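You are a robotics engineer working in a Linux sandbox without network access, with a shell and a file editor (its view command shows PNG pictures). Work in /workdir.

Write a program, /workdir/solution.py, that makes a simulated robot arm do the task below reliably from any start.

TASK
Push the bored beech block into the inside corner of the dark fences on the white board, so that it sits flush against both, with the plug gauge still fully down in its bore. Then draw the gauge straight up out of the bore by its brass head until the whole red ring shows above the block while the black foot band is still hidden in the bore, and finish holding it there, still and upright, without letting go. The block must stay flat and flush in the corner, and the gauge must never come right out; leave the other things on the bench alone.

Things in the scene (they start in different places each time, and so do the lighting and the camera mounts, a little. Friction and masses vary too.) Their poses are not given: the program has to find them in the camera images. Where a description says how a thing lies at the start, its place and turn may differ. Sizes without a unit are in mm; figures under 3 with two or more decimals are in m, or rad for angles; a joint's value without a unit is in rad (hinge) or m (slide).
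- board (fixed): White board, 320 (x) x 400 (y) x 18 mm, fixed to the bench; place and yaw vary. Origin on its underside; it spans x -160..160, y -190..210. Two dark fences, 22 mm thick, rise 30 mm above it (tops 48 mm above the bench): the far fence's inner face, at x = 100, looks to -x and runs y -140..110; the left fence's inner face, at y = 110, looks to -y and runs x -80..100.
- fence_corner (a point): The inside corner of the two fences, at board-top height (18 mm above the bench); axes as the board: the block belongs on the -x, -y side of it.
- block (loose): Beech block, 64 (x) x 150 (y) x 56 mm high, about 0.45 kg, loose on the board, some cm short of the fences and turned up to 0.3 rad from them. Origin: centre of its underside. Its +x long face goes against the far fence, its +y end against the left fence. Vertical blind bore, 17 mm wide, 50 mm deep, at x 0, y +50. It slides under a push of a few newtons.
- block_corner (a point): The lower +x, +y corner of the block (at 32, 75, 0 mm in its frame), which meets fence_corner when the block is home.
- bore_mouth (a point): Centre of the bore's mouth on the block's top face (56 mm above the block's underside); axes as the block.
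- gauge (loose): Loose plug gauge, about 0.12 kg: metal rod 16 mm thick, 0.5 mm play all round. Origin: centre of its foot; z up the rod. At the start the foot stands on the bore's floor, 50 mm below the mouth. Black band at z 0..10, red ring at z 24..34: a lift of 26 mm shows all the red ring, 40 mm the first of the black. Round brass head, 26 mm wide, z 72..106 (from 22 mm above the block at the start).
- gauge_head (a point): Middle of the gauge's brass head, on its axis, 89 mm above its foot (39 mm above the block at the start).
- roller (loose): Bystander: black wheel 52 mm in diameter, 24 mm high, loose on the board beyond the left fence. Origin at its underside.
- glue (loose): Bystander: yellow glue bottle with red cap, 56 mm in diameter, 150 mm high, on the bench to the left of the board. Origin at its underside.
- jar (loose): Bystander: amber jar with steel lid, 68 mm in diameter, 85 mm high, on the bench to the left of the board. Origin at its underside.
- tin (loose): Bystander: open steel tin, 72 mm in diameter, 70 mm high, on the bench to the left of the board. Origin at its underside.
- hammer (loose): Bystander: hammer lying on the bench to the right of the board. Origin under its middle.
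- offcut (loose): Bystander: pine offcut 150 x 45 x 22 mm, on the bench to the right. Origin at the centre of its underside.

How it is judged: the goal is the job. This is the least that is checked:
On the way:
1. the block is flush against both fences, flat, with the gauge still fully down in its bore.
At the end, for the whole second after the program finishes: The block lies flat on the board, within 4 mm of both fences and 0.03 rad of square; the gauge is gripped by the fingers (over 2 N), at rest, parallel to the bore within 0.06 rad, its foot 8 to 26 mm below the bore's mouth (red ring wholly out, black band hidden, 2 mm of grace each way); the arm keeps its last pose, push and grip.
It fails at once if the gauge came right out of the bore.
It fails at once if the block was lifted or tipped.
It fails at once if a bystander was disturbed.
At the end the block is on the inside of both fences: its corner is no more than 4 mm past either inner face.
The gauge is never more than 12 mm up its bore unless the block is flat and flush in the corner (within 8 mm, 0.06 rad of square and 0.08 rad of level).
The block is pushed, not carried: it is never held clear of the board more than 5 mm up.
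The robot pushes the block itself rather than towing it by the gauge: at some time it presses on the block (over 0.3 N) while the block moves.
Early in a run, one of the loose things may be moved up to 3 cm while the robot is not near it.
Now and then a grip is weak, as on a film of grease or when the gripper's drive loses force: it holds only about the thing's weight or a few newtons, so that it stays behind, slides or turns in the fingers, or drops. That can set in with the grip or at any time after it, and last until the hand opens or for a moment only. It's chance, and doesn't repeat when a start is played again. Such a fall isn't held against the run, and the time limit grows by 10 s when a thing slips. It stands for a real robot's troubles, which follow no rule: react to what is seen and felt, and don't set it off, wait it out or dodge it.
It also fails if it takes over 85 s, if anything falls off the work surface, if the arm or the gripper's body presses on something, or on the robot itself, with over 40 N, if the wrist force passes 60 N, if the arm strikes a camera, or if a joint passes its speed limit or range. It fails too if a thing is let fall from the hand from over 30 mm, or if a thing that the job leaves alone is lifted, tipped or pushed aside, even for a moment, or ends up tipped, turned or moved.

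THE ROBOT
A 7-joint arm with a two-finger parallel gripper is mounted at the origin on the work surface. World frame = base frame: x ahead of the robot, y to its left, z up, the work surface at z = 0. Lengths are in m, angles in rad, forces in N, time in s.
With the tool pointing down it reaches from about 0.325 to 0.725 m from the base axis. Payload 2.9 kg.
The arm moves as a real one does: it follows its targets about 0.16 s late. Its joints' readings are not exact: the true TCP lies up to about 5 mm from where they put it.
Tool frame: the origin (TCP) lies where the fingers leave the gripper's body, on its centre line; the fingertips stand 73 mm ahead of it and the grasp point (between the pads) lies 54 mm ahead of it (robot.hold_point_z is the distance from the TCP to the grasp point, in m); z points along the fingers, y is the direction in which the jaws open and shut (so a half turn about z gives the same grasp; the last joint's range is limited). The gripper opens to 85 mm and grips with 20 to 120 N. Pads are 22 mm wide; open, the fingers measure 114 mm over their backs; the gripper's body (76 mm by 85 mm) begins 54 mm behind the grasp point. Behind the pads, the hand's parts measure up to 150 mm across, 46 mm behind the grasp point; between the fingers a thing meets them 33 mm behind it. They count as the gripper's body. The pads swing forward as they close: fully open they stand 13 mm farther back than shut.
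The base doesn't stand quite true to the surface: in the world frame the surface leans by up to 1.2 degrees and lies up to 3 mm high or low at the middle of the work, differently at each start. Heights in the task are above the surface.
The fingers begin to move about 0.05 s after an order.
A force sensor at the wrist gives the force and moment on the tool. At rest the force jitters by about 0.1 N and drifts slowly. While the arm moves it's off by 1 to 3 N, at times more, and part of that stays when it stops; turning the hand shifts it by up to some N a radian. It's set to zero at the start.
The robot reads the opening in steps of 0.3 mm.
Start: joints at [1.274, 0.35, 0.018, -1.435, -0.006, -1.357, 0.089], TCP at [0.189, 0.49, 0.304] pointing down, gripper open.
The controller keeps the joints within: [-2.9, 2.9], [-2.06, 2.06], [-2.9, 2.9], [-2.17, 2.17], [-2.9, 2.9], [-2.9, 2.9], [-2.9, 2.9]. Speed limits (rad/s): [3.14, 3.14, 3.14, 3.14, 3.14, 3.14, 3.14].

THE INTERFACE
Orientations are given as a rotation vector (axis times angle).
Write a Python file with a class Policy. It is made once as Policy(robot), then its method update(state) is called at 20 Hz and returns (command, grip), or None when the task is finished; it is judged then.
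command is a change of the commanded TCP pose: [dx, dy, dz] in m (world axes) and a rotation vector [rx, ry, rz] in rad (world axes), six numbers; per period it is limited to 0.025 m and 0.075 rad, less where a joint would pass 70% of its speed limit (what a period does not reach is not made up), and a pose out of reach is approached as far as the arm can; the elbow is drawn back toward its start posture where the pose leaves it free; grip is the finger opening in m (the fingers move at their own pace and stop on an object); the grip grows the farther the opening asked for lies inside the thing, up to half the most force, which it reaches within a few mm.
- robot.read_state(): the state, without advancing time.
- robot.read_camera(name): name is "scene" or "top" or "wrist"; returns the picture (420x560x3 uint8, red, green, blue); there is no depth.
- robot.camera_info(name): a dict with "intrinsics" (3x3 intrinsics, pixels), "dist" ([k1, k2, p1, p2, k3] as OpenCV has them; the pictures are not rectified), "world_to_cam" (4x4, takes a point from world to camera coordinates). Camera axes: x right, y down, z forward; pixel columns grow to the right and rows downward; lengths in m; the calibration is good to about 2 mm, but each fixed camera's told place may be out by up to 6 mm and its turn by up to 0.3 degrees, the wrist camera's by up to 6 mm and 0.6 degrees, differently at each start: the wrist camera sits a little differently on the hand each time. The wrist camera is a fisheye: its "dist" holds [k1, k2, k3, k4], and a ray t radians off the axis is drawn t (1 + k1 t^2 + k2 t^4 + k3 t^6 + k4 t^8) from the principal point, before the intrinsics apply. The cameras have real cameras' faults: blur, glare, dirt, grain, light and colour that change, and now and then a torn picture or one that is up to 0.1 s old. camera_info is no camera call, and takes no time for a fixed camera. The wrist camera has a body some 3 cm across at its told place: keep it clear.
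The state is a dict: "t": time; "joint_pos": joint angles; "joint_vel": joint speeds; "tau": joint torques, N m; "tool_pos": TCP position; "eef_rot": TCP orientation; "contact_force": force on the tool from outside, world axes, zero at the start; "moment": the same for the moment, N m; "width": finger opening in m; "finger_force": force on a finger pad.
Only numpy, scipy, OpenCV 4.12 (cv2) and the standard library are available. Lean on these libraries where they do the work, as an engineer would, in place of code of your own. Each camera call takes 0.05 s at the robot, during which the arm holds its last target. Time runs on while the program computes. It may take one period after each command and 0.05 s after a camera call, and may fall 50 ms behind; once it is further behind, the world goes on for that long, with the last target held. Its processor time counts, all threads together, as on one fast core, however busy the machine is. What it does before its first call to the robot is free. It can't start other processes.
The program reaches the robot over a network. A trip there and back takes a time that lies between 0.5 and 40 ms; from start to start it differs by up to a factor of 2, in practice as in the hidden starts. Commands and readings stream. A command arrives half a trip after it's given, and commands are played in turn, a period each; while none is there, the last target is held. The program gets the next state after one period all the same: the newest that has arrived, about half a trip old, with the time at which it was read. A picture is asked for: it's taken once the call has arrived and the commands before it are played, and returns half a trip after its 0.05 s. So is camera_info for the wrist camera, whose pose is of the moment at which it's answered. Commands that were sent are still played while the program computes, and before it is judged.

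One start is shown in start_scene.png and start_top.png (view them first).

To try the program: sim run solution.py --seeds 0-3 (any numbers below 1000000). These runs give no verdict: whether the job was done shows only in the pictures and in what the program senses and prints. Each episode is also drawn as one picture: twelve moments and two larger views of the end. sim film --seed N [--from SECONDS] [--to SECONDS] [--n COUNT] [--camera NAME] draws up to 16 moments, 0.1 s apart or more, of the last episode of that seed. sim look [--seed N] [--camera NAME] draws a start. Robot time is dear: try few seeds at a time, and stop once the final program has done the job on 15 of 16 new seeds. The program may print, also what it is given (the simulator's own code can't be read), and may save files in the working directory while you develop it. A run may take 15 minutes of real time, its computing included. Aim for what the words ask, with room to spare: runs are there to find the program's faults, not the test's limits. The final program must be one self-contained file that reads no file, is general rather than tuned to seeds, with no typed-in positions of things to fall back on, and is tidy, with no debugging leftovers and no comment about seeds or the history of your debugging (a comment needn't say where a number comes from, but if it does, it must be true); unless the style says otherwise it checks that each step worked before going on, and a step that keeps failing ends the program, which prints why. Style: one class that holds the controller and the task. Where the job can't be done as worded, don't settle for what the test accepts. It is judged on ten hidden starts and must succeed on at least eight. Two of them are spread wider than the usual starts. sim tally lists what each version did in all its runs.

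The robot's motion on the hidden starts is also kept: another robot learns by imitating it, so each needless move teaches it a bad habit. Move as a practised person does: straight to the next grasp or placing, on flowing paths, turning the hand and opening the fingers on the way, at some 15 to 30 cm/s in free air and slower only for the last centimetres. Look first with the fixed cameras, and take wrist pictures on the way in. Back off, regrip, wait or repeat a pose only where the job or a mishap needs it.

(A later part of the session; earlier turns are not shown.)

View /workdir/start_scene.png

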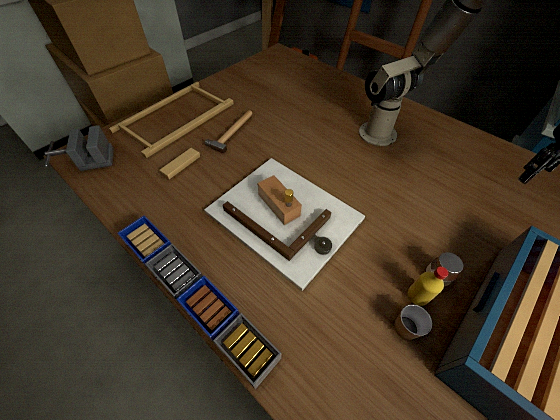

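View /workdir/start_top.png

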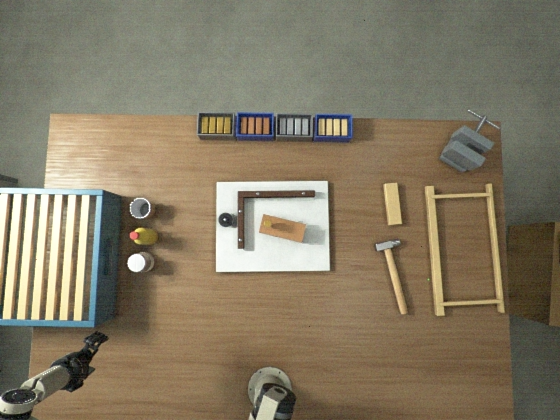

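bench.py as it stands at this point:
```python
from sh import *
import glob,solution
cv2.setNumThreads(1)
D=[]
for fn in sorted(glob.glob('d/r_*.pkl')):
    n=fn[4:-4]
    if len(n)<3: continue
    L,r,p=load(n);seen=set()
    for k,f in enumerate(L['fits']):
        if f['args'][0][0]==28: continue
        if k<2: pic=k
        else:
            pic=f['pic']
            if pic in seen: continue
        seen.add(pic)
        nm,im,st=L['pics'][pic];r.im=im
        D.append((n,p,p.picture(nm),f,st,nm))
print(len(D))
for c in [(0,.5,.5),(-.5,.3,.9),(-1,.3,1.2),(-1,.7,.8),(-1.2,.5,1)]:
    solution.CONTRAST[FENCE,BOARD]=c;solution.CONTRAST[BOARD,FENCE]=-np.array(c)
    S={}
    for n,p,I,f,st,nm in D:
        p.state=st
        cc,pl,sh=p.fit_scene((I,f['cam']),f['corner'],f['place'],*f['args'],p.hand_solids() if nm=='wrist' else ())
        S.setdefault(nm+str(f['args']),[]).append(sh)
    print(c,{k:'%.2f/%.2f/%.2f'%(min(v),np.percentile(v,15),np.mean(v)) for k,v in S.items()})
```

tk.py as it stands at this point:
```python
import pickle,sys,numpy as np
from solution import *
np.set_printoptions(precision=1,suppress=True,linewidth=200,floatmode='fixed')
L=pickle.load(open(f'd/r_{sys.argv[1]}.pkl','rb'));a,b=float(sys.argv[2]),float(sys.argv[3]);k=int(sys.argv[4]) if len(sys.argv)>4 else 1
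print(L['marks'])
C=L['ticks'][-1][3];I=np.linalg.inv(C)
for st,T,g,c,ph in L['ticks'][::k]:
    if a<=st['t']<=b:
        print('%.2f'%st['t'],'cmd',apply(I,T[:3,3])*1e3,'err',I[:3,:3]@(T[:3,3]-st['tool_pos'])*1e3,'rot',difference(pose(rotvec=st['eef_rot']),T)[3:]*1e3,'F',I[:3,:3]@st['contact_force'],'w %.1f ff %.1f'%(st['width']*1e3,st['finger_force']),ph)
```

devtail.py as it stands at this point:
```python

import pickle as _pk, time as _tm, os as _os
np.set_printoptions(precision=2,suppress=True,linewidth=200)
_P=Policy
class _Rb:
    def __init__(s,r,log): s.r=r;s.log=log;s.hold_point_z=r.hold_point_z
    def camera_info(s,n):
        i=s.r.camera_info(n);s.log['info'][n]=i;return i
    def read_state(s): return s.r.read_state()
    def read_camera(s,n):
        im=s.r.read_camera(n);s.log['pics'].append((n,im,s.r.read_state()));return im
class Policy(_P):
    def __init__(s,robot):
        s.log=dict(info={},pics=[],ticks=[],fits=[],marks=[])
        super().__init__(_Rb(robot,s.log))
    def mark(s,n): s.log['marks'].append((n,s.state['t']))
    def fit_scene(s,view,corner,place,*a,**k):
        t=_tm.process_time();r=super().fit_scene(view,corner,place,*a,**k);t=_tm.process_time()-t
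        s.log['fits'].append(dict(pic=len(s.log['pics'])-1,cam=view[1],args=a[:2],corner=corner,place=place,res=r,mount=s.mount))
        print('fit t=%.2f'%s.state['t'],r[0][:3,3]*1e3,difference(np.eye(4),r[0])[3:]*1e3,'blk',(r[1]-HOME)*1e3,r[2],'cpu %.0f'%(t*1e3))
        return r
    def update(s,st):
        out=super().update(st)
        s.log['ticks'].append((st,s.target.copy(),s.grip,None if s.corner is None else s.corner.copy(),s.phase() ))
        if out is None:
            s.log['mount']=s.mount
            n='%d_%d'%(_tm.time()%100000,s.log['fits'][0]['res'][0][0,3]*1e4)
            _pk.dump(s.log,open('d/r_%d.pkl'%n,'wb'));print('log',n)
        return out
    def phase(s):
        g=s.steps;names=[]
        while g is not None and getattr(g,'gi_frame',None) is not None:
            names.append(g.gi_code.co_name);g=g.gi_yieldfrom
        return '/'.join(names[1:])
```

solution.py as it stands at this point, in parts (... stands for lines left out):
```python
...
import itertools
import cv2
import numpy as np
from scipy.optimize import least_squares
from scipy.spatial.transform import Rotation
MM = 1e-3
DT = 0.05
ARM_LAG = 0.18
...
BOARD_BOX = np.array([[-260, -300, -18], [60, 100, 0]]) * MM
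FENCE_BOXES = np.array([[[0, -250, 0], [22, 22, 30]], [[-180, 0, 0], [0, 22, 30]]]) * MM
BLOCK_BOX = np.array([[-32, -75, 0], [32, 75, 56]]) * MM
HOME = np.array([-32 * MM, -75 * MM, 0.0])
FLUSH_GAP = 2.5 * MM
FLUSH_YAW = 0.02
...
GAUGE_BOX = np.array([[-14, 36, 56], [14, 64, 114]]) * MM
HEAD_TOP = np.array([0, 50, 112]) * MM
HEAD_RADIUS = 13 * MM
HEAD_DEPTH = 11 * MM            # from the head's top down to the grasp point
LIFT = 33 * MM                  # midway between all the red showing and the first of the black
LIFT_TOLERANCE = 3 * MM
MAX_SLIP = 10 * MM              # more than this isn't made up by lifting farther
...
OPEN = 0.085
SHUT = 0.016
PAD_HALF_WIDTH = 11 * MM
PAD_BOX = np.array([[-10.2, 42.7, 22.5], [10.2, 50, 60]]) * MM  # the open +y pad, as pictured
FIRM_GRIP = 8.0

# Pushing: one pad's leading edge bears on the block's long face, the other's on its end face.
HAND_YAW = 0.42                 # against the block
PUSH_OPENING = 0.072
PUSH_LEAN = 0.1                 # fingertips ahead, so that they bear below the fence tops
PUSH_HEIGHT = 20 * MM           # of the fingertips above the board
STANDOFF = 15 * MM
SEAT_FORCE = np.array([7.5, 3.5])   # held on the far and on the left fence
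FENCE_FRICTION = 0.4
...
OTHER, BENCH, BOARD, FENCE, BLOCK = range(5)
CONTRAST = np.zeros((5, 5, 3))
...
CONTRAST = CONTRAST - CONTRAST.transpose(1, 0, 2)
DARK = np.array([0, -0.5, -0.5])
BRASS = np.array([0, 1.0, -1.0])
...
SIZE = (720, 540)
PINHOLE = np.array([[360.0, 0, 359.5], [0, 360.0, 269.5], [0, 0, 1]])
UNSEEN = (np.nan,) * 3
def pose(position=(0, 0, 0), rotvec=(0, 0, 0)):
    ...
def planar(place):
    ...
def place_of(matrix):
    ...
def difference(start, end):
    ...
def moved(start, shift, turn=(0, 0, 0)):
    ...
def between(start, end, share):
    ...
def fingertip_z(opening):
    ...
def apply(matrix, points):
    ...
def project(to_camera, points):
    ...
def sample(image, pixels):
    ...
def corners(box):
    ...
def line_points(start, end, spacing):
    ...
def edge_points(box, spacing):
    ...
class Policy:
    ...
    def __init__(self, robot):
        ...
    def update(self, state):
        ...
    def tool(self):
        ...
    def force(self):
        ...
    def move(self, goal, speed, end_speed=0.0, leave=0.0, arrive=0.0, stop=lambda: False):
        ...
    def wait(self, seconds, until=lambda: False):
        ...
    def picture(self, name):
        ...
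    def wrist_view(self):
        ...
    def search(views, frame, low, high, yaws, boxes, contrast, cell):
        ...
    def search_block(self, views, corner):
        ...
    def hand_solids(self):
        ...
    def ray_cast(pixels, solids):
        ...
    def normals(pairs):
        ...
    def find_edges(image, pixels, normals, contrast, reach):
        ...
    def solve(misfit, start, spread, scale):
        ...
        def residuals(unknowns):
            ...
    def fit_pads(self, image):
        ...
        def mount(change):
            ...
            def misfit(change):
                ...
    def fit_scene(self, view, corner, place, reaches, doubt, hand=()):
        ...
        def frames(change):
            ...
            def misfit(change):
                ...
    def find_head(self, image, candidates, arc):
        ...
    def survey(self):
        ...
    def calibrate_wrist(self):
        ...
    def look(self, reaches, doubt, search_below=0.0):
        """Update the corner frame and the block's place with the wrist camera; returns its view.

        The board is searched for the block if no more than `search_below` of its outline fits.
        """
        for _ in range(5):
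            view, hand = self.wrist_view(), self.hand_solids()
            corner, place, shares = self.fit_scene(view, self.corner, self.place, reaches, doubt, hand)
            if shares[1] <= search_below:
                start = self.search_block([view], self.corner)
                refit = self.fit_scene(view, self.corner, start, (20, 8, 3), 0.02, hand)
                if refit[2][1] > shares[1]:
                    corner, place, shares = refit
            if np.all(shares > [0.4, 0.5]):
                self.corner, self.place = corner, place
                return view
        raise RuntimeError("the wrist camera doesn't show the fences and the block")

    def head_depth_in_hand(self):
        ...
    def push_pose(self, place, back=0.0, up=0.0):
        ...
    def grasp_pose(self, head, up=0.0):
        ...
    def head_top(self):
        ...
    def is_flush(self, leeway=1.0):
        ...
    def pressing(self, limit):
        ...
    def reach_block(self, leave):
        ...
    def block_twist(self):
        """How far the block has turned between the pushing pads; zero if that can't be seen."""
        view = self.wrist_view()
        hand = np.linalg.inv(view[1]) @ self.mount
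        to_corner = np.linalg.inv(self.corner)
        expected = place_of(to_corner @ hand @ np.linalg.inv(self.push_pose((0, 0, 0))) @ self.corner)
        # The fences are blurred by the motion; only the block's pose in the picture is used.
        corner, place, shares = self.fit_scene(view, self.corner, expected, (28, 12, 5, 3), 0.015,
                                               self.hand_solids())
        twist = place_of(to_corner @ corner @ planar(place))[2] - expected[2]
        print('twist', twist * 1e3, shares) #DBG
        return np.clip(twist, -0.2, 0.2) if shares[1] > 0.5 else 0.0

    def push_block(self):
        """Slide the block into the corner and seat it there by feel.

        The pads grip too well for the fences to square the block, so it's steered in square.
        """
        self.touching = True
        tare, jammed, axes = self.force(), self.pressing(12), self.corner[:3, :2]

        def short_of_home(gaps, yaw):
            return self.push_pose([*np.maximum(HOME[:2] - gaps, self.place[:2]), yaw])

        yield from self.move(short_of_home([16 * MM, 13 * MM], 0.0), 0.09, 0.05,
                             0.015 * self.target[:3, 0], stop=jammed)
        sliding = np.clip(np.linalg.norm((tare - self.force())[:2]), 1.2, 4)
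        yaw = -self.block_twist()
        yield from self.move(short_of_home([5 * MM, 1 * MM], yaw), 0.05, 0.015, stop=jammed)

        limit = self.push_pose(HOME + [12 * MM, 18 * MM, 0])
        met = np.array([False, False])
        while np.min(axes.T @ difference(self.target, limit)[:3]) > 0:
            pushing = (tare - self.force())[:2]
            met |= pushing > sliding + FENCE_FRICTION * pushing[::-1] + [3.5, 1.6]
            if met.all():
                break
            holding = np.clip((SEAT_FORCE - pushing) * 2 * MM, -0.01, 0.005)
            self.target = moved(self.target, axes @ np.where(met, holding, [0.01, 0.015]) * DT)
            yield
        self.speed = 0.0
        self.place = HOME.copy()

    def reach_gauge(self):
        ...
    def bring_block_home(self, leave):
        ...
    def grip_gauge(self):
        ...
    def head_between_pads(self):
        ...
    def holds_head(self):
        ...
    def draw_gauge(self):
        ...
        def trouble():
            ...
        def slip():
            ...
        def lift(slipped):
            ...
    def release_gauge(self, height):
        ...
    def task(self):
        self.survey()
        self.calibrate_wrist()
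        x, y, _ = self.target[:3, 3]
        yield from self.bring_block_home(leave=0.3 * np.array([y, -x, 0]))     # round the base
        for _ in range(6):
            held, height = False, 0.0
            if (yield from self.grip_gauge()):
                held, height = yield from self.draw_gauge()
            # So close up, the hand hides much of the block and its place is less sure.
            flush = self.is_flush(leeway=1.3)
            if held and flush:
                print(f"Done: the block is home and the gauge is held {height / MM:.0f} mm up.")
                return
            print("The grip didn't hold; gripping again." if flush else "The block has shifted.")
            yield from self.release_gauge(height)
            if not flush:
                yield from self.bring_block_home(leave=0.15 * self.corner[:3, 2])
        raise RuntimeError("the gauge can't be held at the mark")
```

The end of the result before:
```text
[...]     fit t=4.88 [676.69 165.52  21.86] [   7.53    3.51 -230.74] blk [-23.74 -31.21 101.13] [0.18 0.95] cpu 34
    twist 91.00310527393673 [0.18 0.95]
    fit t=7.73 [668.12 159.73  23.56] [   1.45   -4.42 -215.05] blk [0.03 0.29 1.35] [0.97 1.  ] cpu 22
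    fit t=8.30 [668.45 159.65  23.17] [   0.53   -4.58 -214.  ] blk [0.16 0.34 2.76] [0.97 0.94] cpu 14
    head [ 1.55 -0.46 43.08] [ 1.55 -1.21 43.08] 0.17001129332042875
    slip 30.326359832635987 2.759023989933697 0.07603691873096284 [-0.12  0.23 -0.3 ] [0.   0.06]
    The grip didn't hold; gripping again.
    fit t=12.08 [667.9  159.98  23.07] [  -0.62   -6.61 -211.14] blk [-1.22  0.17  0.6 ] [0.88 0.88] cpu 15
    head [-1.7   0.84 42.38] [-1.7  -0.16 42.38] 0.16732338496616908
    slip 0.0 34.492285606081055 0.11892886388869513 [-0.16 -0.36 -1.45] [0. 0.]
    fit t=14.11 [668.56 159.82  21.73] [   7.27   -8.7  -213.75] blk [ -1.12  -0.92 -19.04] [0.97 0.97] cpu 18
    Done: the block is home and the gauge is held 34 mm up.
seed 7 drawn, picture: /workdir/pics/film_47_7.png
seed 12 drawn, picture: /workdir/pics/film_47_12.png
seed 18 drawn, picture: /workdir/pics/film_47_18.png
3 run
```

```bash
cd /workdir; sed -i "s#'d/r_%d.pkl'#'d/r_%s.pkl'#" devtail.py; python3 sh.py 536859; sed -i 's/^for c in .*/for c in [(-1,.3,1.2)]:/; s/print(c,{k.*/[print(k,np.min(v,0)*100,np.percentile(v,10,axis=0)*100) for k,v in S.items()]/' bench.py;  OMP_NUM_THREADS=1 python3 bench.py
```

View /workdir/d/a.png

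```text
3 3.5917 [630.7 -63.9  22.6] [  -1.3    1.0 -313.4] [ -63.3  -68.1 -176.1] [ 10.2 100.0] [-0.0 -0.3  0.2]
4 4.0583 [622.5 -60.1  16.2] [   0.7   -0.3 -261.7] [ -63.5  -61.7 -191.9] [ 10.1 100.0] [-0.1  0.3 -0.1]
5 5.6667 [623.6 -53.1  21.4] [   1.5   -0.4 -206.7] [-29.5 -25.1  85.7] [50.0 96.0] [ 0.0 -0.1 -0.5]
6 8.9833 [613.2 -54.5  16.0] [   5.3    0.7 -207.0] [  1.5  -3.0 199.1] [98.5 27.3] [ 1.5 -1.1  0.4]
7 9.7083 [617.3 -55.5  20.8] [   0.7   -3.7 -203.8] [0.2 0.2 4.9] [ 97.1 100.0] [ 1.0 -1.2 -0.5]
10 11.7333 [616.5 -57.8  17.3] [   1.4   -6.0 -204.4] [-0.4 -0.7 -6.9] [100.0  95.0] [ 1.0 -0.7  0.4]
218
top((6, 4, 2), 0.02) [24.7 19.4] [ 98.4 100.0]
scene((6, 4, 2), 0.02) [31.9 32.8] [88.9 69.4]
wrist((24, 8, 3), 0.02) [10.2 82.3] [73.1 93.8]
wrist((16, 6, 3), 0.02) [10.1 91.6] [70.2 94.7]
wrist((16, 6, 3), 0.005) [78.9 81.2] [88.4 86.8]
wrist((8, 3), 0.003) [78.4 58.3] [90.9 82.6]
wrist((10, 3), 0.003) [96.1 87.5] [96.5 90.7]
```

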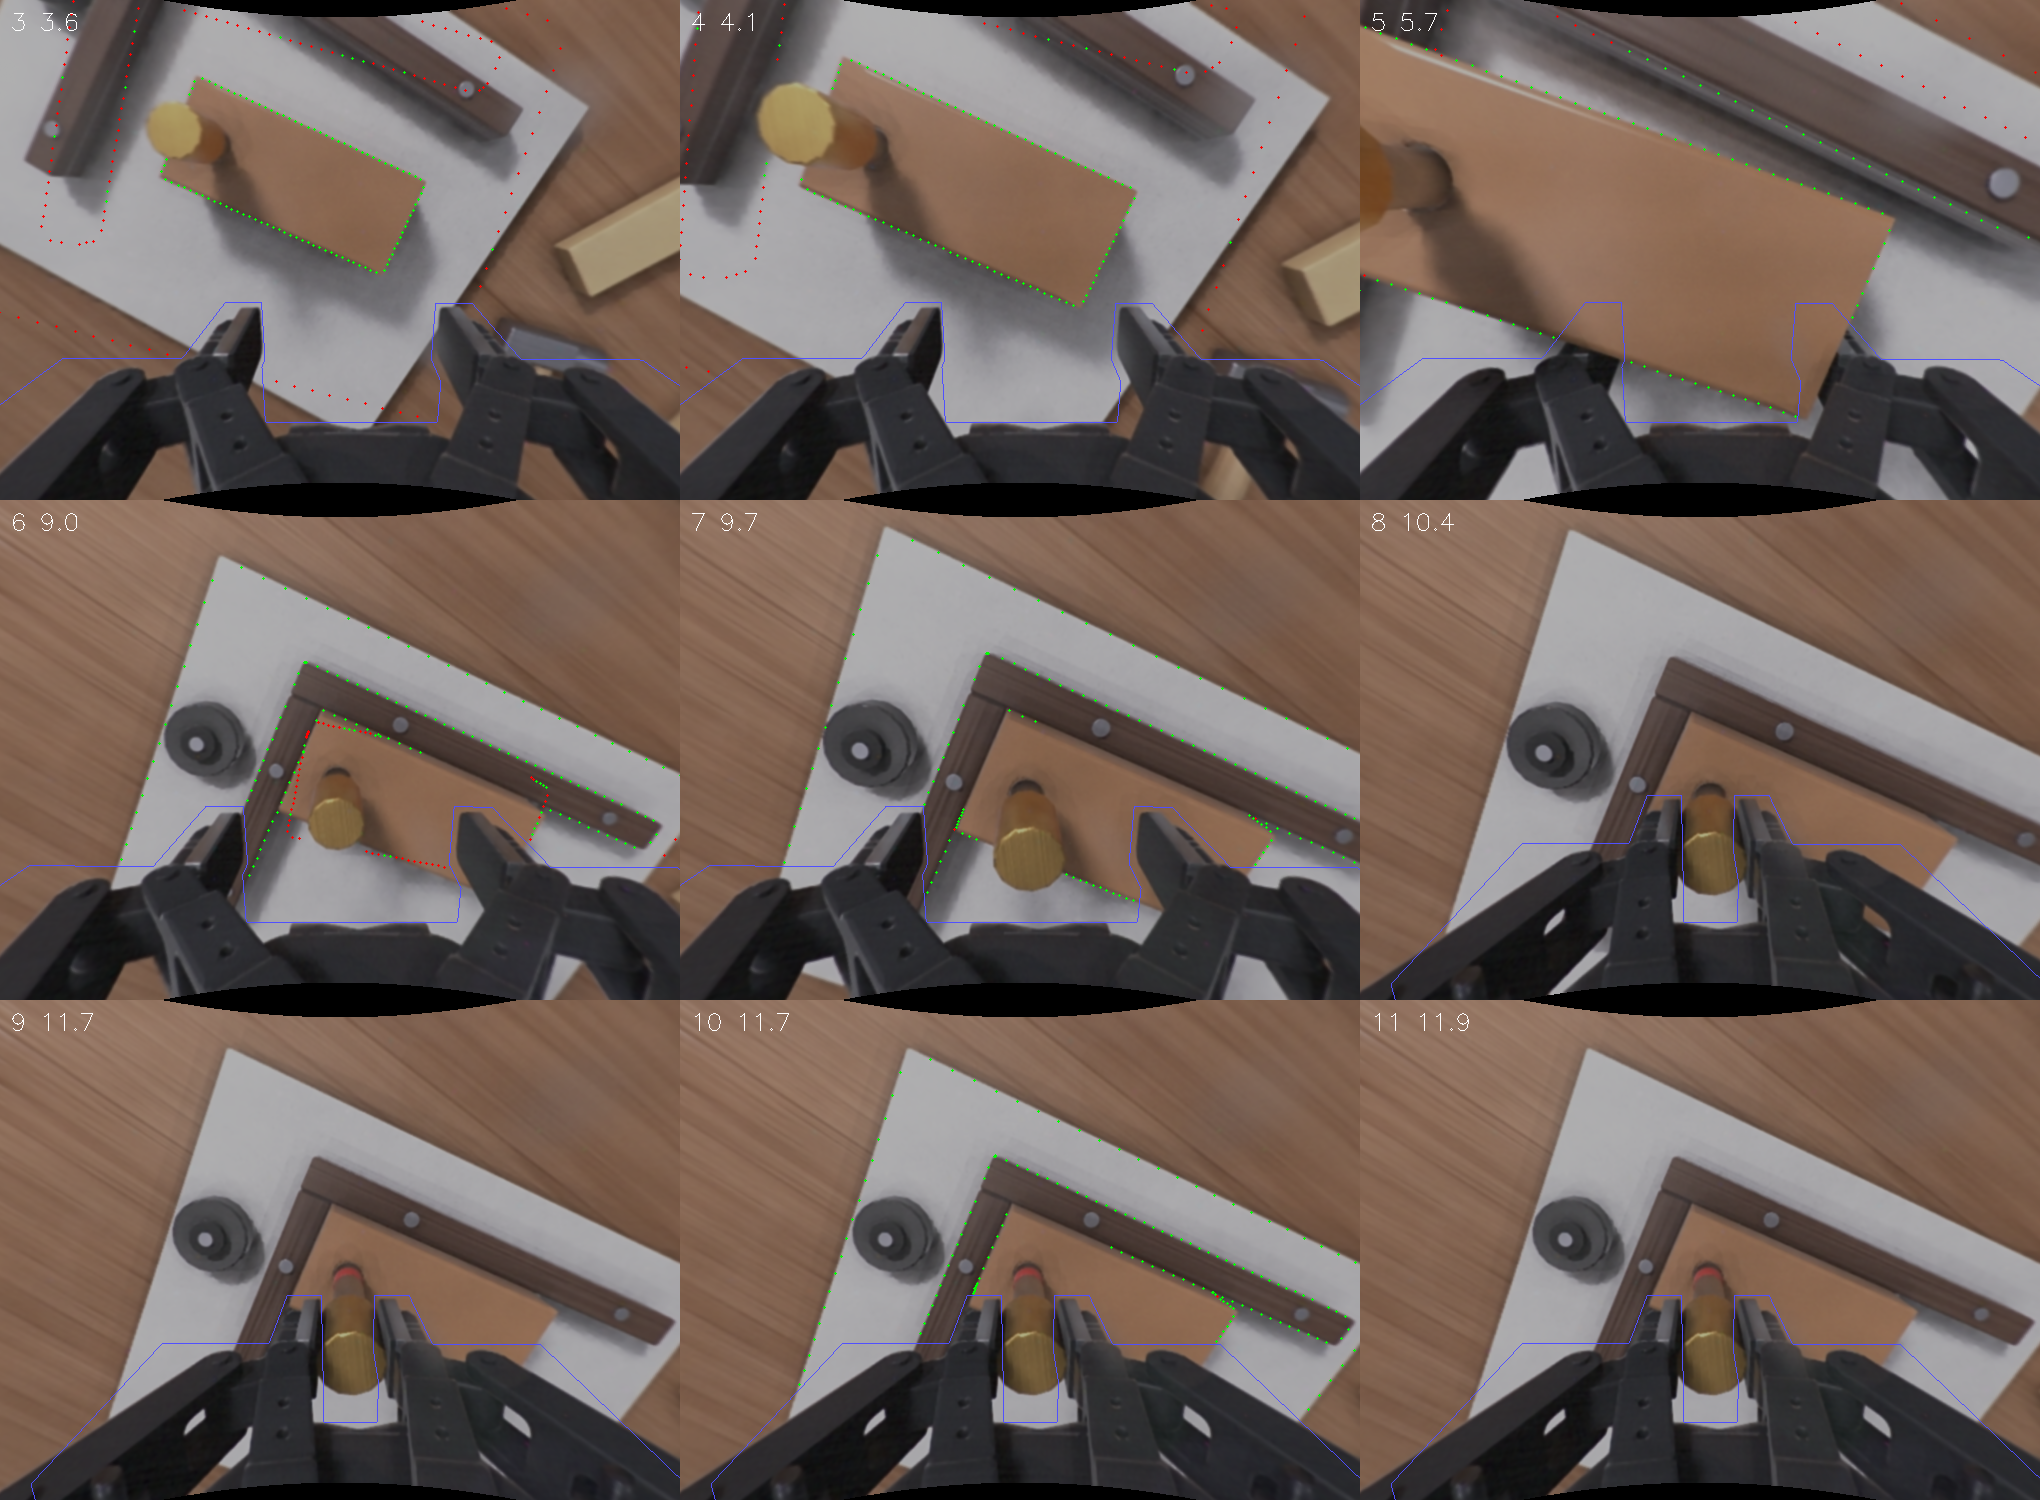

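```bash
cd /workdir; rm d/r_536859.pkl; python3 - <<'E'
s=open('solution.py').read()
def rep(a,b):
    global s
    assert a in s,a
    s=s.replace(a,b)
rep("shares > [0.4, 0.5]","shares > [0.3, 0.5]")
rep("HAND_YAW = 0.42 ","HAND_YAW = 0.48 ")
rep("leeway=1.3","leeway=1.5")
a=s.index("        corner, place, shares = self.fit_scene(view, self.corner, expected");b=s.index("    def push_block")
s=s[:a]+'''        for guess in (0.05, 0.25):
            corner, place, shares = self.fit_scene(view, self.corner, expected + [0, 0, guess],
                                                   (28, 12, 5, 3), 0.015, self.hand_solids())
            if shares[1] > 0.6:
                print('twist', place_of(to_corner @ corner @ planar(place))[2] - expected[2]) #DBG
                return place_of(to_corner @ corner @ planar(place))[2] - expected[2]
        return 0.0

'''+s[b:]
open('solution.py','w').write(s)
E
cat > awk.py <<'E'

# dev only: first shove the block to an awkward place (far from the far fence, near the left one, turned)
_Q=Policy
class Policy(_Q):
    first=True
    def bring_block_home(s,leave):
        if s.first:
            s.first=False
            yield from s.reach_block(leave)
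            s.touching=True
            g=np.array([s.place[0]+.004,HOME[1]-.025,.27 if s.corner[1,3]>.1 else 0.05])
            yield from s.move(s.push_pose(g),.06)
            yield from s.wait(.3)
            yield from s.move(s.push_pose(g,.02),.1)
            s.touching=False;s.place=g;leave=.15*s.corner[:3,2];print('--- awkward start')
        yield from super().bring_block_home(leave)
E
cat solution.py devtail.py awk.py > devawk.py; sim run devawk.py --seeds 1,3,5 | grep -v "t=0.0"
```

```text
seed 1: ran (17.62 s, 0.32 s of it while the program computed)
  peaks (forces smoothed over 0.04 s; joint_speed as a share of its limit): {'wrist_N': 11.71, 'joint_speed': 0.41}
  printed:
    fit t=3.26 [678.38 136.12  17.4 ] [ -4.65   8.34 223.6 ] blk [-76.21 -77.73 -53.14] [0.92 0.92] cpu 27
    fit t=3.26 [678.37 136.13  17.38] [ -4.63   8.28 223.63] blk [-76.18 -77.73 -53.1 ] [0.93 0.92] cpu 27
    fit t=3.74 [681.49 136.63  19.11] [  5.03  -0.21 211.99] blk [-76.66 -78.77 -34.73] [0.85 0.84] cpu 22
    fit t=3.74 [681.4  136.63  19.09] [  4.81  -0.45 212.46] blk [-76.66 -78.73 -35.44] [0.85 0.85] cpu 24
    --- awkward start
    fit t=7.47 [678.39 135.86  18.57] [ -1.29   7.01 224.19] blk [-64.99 -21.17 260.77] [0.85 1.  ] cpu 31
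    fit t=7.94 [678.77 137.25  16.48] [  1.47   2.04 224.73] blk [-65.01 -22.28 259.2 ] [0.76 0.95] cpu 23
    fit t=9.25 [678.07 132.74  19.68] [  3.19   0.75 222.71] blk [-32.23  -3.47 396.64] [0.46 0.99] cpu 38
    twist 0.34326267271909144
    fit t=13.26 [677.88 135.67  17.24] [  0.89   5.08 221.55] blk [-0.06 -0.83  2.97] [0.94 0.98] cpu 16
    fit t=13.88 [678.04 135.64  17.9 ] [ -2.23   3.45 222.48] blk [0.69 0.14 3.47] [0.97 0.97] cpu 14
    head [ 4.94 -2.45 42.42] [ 3.44 -3.2  42.42] 0.17782000132969447
    slip 0.20083682008367743 32.61391244931864 0.20576746123177664 [-0.45 -0.28 -1.66] [0. 0.]
    fit t=16.10 [677.94 136.23  16.14] [ -0.81   3.8  223.07] blk [ 0.41 -2.99  5.96] [0.97 0.91] cpu 17
    Done: the block is home and the gauge is held 33 mm up.
    log 25717_6703
seed 3: ran (16.47 s, 0.28 s of it while the program computed)
  peaks (forces smoothed over 0.04 s; joint_speed as a share of its limit): {'wrist_N': 10.48, 'joint_speed': 0.46}
  printed:
    fit t=3.25 [619.79  51.32  17.11] [  4.22 -10.62  38.41] blk [ -86.81  -76.84 -192.18] [0.9 1. ] cpu 24
    fit t=3.72 [621.72  51.34  17.  ] [ 3.86 -7.2  35.08] blk [ -88.29  -77.72 -187.15] [0.83 1.  ] cpu 22
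    --- awkward start
    fit t=7.28 [620.2   50.72  16.7 ] [  6.53 -12.14  36.43] blk [-69.79 -22.77 -35.74] [0.86 0.93] cpu 26
    fit t=7.28 [620.19  50.72  16.7 ] [  6.52 -12.22  36.4 ] blk [-69.77 -22.76 -35.84] [0.86 0.93] cpu 24
    fit t=7.80 [619.95  49.96  17.41] [ 8.05 -9.9  38.46] blk [-69.83 -22.09 -38.15] [0.9  0.95] cpu 21
    fit t=9.27 [620.97  50.34  16.83] [ 9.47 -2.86 31.37] blk [-27.04 -13.51  29.7 ] [0.88 0.94] cpu 46
    twist 0.023675470779875835
    fit t=12.28 [617.89  51.68  16.5 ] [ 4.55 -6.28 36.28] blk [-1.23  0.52  5.64] [0.84 0.87] cpu 21
    fit t=12.93 [618.51  51.26  17.45] [ 1.45 -5.24 36.57] blk [-0.53  0.53 -0.01] [0.94 0.93] cpu 14
    head [ 3.43 -0.41 42.  ] [ 3.43 -0.91 42.  ] 0.2119839077904111
    slip 0.0 33.514694787227675 0.20186614990234375 [-2.98 -0.25 -2.18] [1.25 0.  ]
    fit t=14.97 [618.16  51.61  16.16] [ 6.15 -7.63 37.67] blk [ -0.68  -0.35 -11.69] [0.86 0.81] cpu 11
    Done: the block is home and the gauge is held 34 mm up.
    log 25714_6177
seed 5: ran (20.8 s, 0.21 s of it while the program computed)
  peaks (forces smoothed over 0.04 s; joint_speed as a share of its limit): {'wrist_N': 9.67, 'joint_speed': 0.33}
  printed:
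    fit t=2.73 [675.17 210.02  22.  ] [   6.91   -1.59 -112.04] blk [ -87.13  -80.79 -255.56] [0.88 1.  ] cpu 24
    fit t=3.14 [675.77 211.49  21.71] [   3.55    1.75 -112.28] blk [ -87.9   -82.56 -255.58] [1. 1.] cpu 18
    --- awkward start
    fit t=6.80 [676.73 211.43  19.44] [  15.24   -0.72 -112.8 ] blk [-65.96 -21.29  83.97] [0.7  0.43] cpu 25
    fit t=6.80 [676.61 211.23  20.23] [  16.71   -2.5  -113.76] blk [-64.65 -20.37  75.21] [0.68 0.84] cpu 28
    fit t=7.37 [674.66 209.56  22.57] [  15.82    0.49 -110.77] blk [-63.67 -19.25  72.38] [0.96 0.97] cpu 21
    fit t=8.68 [676.02 209.56  21.51] [   9.29   -3.17 -119.51] blk [-30.33  -9.49 187.37] [0.9 0.8] cpu 34
    twist 0.1685272138675212
    fit t=11.34 [673.55 209.48  23.73] [  11.13   -1.96 -113.82] blk [-3.37 -0.66 51.9 ] [0.92 0.84] cpu 22
    fit t=11.70 [673.97 209.81  23.4 ] [  10.35    1.29 -112.54] blk [-3.95 -0.09 64.6 ] [0.89 0.72] cpu 19
    The block isn't home yet; pushing again.
    fit t=12.82 [675.19 210.75  21.76] [  13.89    1.53 -112.63] blk [-3.93 -2.28 46.4 ] [0.79 1.  ] cpu 28
    fit t=13.28 [675.   210.79  22.65] [  12.61   -0.67 -112.81] blk [-3.63 -2.86 46.59] [0.8  0.98] cpu 23
    fit t=14.18 [674.78 209.61  22.44] [  11.     -1.99 -116.65] blk [-3.27 -1.81 45.1 ] [0.92 0.9 ] cpu 27
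    twist 0.016005144827647085
    fit t=16.65 [673.85 209.7   23.13] [   9.67    0.29 -114.08] blk [-0.16  0.49  4.37] [1.   0.97] cpu 15
    fit t=17.26 [673.95 209.71  23.44] [   9.77    2.09 -113.39] blk [0.73 0.41 7.68] [0.99 0.87] cpu 18
    head [ 3.09  0.23 42.47] [ 2.09 -0.77 42.47] 0.20985730489095053
    slip 0.0 33.25281132165831 0.23494918005807058 [-1.26 -0.24 -1.46] [0. 0.]
    fit t=19.28 [673.95 210.18  20.49] [  18.03   -0.67 -112.68] blk [ 0.1  -0.87 -9.23] [0.99 0.93] cpu 21
    Done: the block is home and the gauge is held 33 mm up.
    log 25724_6728
seed 1 drawn, picture: /workdir/pics/film_50_1.png
seed 3 drawn, picture: /workdir/pics/film_50_3.png
seed 5 drawn, picture: /workdir/pics/film_50_5.png
3 run
```

```bash
cd /workdir; python3 tk.py 25717_6703 12.9 16.2 1 | cut -c1-130 | head -48
```

```text
[]
12.90 cmd [-31.3 -24.6 193.1] err [ 10.1  19.4 -13.3] rot [-5.1  9.8  2.2] F [ 1.3 -0.1  1.5] w 85.0 ff 0.0 bring_block_home/bring
12.95 cmd [-31.3 -24.6 189.1] err [  6.2  10.4 -16.0] rot [-3.4  8.9 -4.1] F [0.6 0.1 2.3] w 85.0 ff 0.0 bring_block_home/bring_bl
13.00 cmd [-31.3 -24.6 185.1] err [  3.2   1.7 -17.2] rot [ -4.4   7.3 -10.0] F [-0.3  2.3  1.7] w 85.0 ff 0.0 bring_block_home/br
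13.05 cmd [-31.3 -24.6 181.1] err [  1.2  -1.2 -17.8] rot [-3.5  6.7 -9.8] F [-0.3  1.9  1.9] w 85.0 ff 0.0 bring_block_home/bring
13.10 cmd [-31.3 -24.6 177.4] err [  1.1  -0.7 -17.8] rot [ 0.1  2.1 -7.0] F [-0.5  0.1  0.9] w 85.0 ff 0.0 bring_block_home/bring
13.15 cmd [-31.3 -24.6 175.1] err [ -0.2  -0.7 -16.7] rot [-0.1  2.5 -4.8] F [-0.4  0.6  1.1] w 85.0 ff 0.0 bring_block_home/bring
13.20 cmd [-31.4 -25.0 171.7] err [ -2.3  -1.0 -17.0] rot [-1.3  8.0 -3.7] F [0.0 0.2 1.9] w 85.0 ff 0.0 grip_gauge/move
13.31 cmd [-31.6 -25.3 168.4] err [ -2.4   0.4 -11.6] rot [ 0.2  7.9 -1.0] F [0.3 0.4 0.2] w 85.0 ff 0.0 grip_gauge/move
13.36 cmd [-31.8 -25.6 165.5] err [ -2.1   0.9 -11.7] rot [ 0.9  8.0 -0.8] F [0.1 0.0 0.9] w 85.0 ff 0.0 grip_gauge/move
13.41 cmd [-31.9 -25.9 162.9] err [ -1.8   1.3 -11.4] rot [ 1.6  7.7 -0.6] F [-0.3 -0.2  0.6] w 85.0 ff 0.0 grip_gauge/move
13.46 cmd [-32.0 -26.1 160.7] err [ -1.3   1.9 -10.4] rot [2.4 6.5 0.0] F [-0.3 -0.2  0.9] w 85.0 ff 0.0 grip_gauge/move
13.51 cmd [-32.1 -26.3 158.9] err [-0.7  2.6 -9.0] rot [3.4 4.8 1.1] F [-0.3  0.1  0.9] w 85.0 ff 0.0 grip_gauge/move
13.56 cmd [-32.2 -26.4 157.5] err [-0.3  3.2 -7.5] rot [4.2 3.3 2.0] F [-0.3 -0.2  1.0] w 85.0 ff 0.0 grip_gauge/move
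13.61 cmd [-32.2 -26.6 156.5] err [ 0.1  3.6 -5.9] rot [4.8 2.1 2.7] F [-0.2 -0.4  0.5] w 85.0 ff 0.0 grip_gauge/move
13.66 cmd [-32.3 -26.6 156.0] err [ 0.4  3.8 -4.2] rot [5.2 1.2 3.0] F [ 0.2 -0.1  0.7] w 85.0 ff 0.0 grip_gauge/move
13.71 cmd [-32.3 -26.6 156.0] err [ 0.6  3.8 -2.4] rot [4.5 0.5 3.5] F [-0.3  0.1  0.3] w 85.0 ff 0.0 grip_gauge/wait
13.76 cmd [-32.3 -26.6 156.0] err [ 0.7  3.4 -1.1] rot [ 3.3 -0.2  3.8] F [-0.0  0.0  0.7] w 85.0 ff 0.0 grip_gauge/wait
13.81 cmd [-32.0 -26.4 156.1] err [ 1.1  3.4 -0.1] rot [ 1.9 -0.8  4.1] F [ 0.0 -0.2  0.3] w 85.0 ff 0.0 grip_gauge/move
13.93 cmd [-31.5 -25.9 156.3] err [1.5 3.4 0.4] rot [-1.4 -1.8  5.2] F [-0.2  0.3  0.5] w 85.0 ff 0.0 grip_gauge/move
13.97 cmd [-30.9 -25.4 156.6] err [2.1 3.9 0.7] rot [-2.7 -2.6  5.6] F [ 0.0 -0.0  0.7] w 85.0 ff 0.0 grip_gauge/move
14.03 cmd [-30.7 -25.2 156.7] err [2.3 4.0 0.8] rot [-2.7 -2.6  5.6] F [-0.1 -0.1  0.5] w 85.0 ff 0.0 grip_gauge/move
14.07 cmd [-30.7 -25.2 156.7] err [2.3 3.7 1.0] rot [-2.7 -2.9  5.1] F [-0.0  0.2  0.9] w 85.0 ff 0.0 grip_gauge/wait
14.12 cmd [-30.7 -25.2 156.7] err [2.3 3.2 1.6] rot [-2.5 -3.7  4.7] F [ 0.0 -0.0  0.7] w 85.0 ff 0.0 grip_gauge/wait
14.18 cmd [-30.7 -25.2 156.7] err [2.2 2.4 1.9] rot [-2.4 -4.4  4.2] F [-0.1 -0.1  0.9] w 80.4 ff 0.0 grip_gauge/wait
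14.22 cmd [-30.7 -25.2 156.7] err [1.7 1.4 1.7] rot [-2.6 -3.7  3.3] F [-0.1 -0.1  1.0] w 74.0 ff 0.0 grip_gauge/wait
14.28 cmd [-30.7 -25.2 156.7] err [1.2 0.3 1.2] rot [-2.8 -3.1  2.0] F [-0.4 -0.0  1.0] w 66.9 ff 0.0 grip_gauge/wait
14.32 cmd [-30.7 -25.2 156.7] err [ 0.8 -0.8  0.7] rot [-2.9 -2.4  0.5] F [-0.4  0.1  0.9] w 59.9 ff 0.0 grip_gauge/wait
14.38 cmd [-30.7 -25.2 156.7] err [ 0.4 -2.0  0.4] rot [-3.1 -1.9 -1.1] F [-0.5 -0.0  0.9] w 52.5 ff 0.0 grip_gauge/wait
14.43 cmd [-30.7 -25.2 156.7] err [ 0.2 -3.1  0.1] rot [-3.3 -1.6 -2.8] F [-0.0  0.1  0.5] w 44.8 ff 0.0 grip_gauge/wait
14.47 cmd [-30.7 -25.2 156.7] err [-0.0 -3.5 -0.1] rot [-3.4 -1.2 -3.3] F [-0.3  0.7  0.4] w 36.8 ff 0.0 grip_gauge/wait
14.53 cmd [-30.7 -25.2 156.7] err [-0.2 -2.9 -0.3] rot [-2.4 -0.6 -2.9] F [-0.7  0.4  1.2] w 29.2 ff 0.6 grip_gauge/wait
14.57 cmd [-30.7 -25.2 156.7] err [-0.5 -1.5 -0.9] rot [-0.9  1.4 -1.9] F [ 0.1  1.1 -0.2] w 24.3 ff 59.8 grip_gauge/wait
14.62 cmd [-30.7 -25.2 156.7] err [-0.4 -1.0 -0.8] rot [-0.9  0.9 -0.9] F [-0.0  1.5  0.9] w 24.3 ff 60.0 grip_gauge/wait
14.68 cmd [-30.7 -25.2 157.1] err [-0.4 -1.0 -0.4] rot [-0.5  0.9 -1.2] F [0.2 0.1 1.5] w 24.3 ff 60.0 draw_gauge/move
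14.78 cmd [-30.7 -25.2 157.8] err [-0.4 -1.1  0.3] rot [-0.1  0.7 -1.4] F [ 0.3 -0.1  0.8] w 24.3 ff 60.0 draw_gauge/move
14.83 cmd [-30.7 -25.2 158.9] err [-0.4 -1.1  1.4] rot [-0.1  0.6 -1.4] F [ 0.5  0.0 -0.2] w 24.3 ff 60.0 draw_gauge/move
14.88 cmd [-30.7 -25.2 160.4] err [-0.3 -1.1  2.8] rot [ 0.1  0.2 -1.4] F [ 0.4  0.1 -0.6] w 24.3 ff 60.0 draw_gauge/move
14.93 cmd [-30.7 -25.2 162.3] err [-0.2 -1.1  4.5] rot [ 0.3 -0.3 -1.4] F [ 0.1  0.2 -0.7] w 24.3 ff 60.0 draw_gauge/move
14.98 cmd [-30.7 -25.2 164.6] err [-0.2 -1.2  6.3] rot [ 0.5 -0.8 -1.4] F [ 0.4 -0.1 -0.6] w 24.3 ff 59.9 draw_gauge/move
15.03 cmd [-30.7 -25.2 167.1] err [-0.2 -1.2  8.2] rot [ 0.8 -1.6 -1.4] F [ 0.3 -0.4 -0.7] w 24.3 ff 59.9 draw_gauge/move
15.08 cmd [-30.7 -25.2 169.6] err [-0.2 -1.2 10.0] rot [ 1.1 -2.7 -1.7] F [ 0.3 -0.3 -0.6] w 24.3 ff 59.9 draw_gauge/move
15.13 cmd [-30.7 -25.2 172.1] err [-0.1 -1.3 11.6] rot [ 1.5 -4.0 -1.9] F [ 0.2 -0.2 -0.6] w 24.3 ff 59.9 draw_gauge/move
15.18 cmd [-30.7 -25.2 174.6] err [-0.1 -1.3 13.1] rot [ 2.0 -5.5 -2.1] F [ 0.3 -0.0 -1.1] w 24.3 ff 59.9 draw_gauge/move
15.23 cmd [-30.7 -25.2 177.1] err [ 0.0 -1.2 14.2] rot [ 2.3 -6.7 -1.9] F [ 0.1  0.6 -1.6] w 24.3 ff 59.8 draw_gauge/move
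15.28 cmd [-30.7 -25.2 179.6] err [ 0.1 -1.1 14.1] rot [ 2.7 -6.9 -1.9] F [-0.1  0.9 -1.3] w 24.3 ff 59.8 draw_gauge/move
15.33 cmd [-30.7 -25.2 182.0] err [ 0.1 -1.0 13.4] rot [ 2.7 -5.7 -1.8] F [-0.1  0.4 -1.1] w 24.3 ff 59.8 draw_gauge/move
15.38 cmd [-30.7 -25.2 184.2] err [ 0.0 -0.9 12.2] rot [ 2.8 -4.4 -1.6] F [ 0.1  0.1 -0.6] w 24.3 ff 59.8 draw_gauge/move
```

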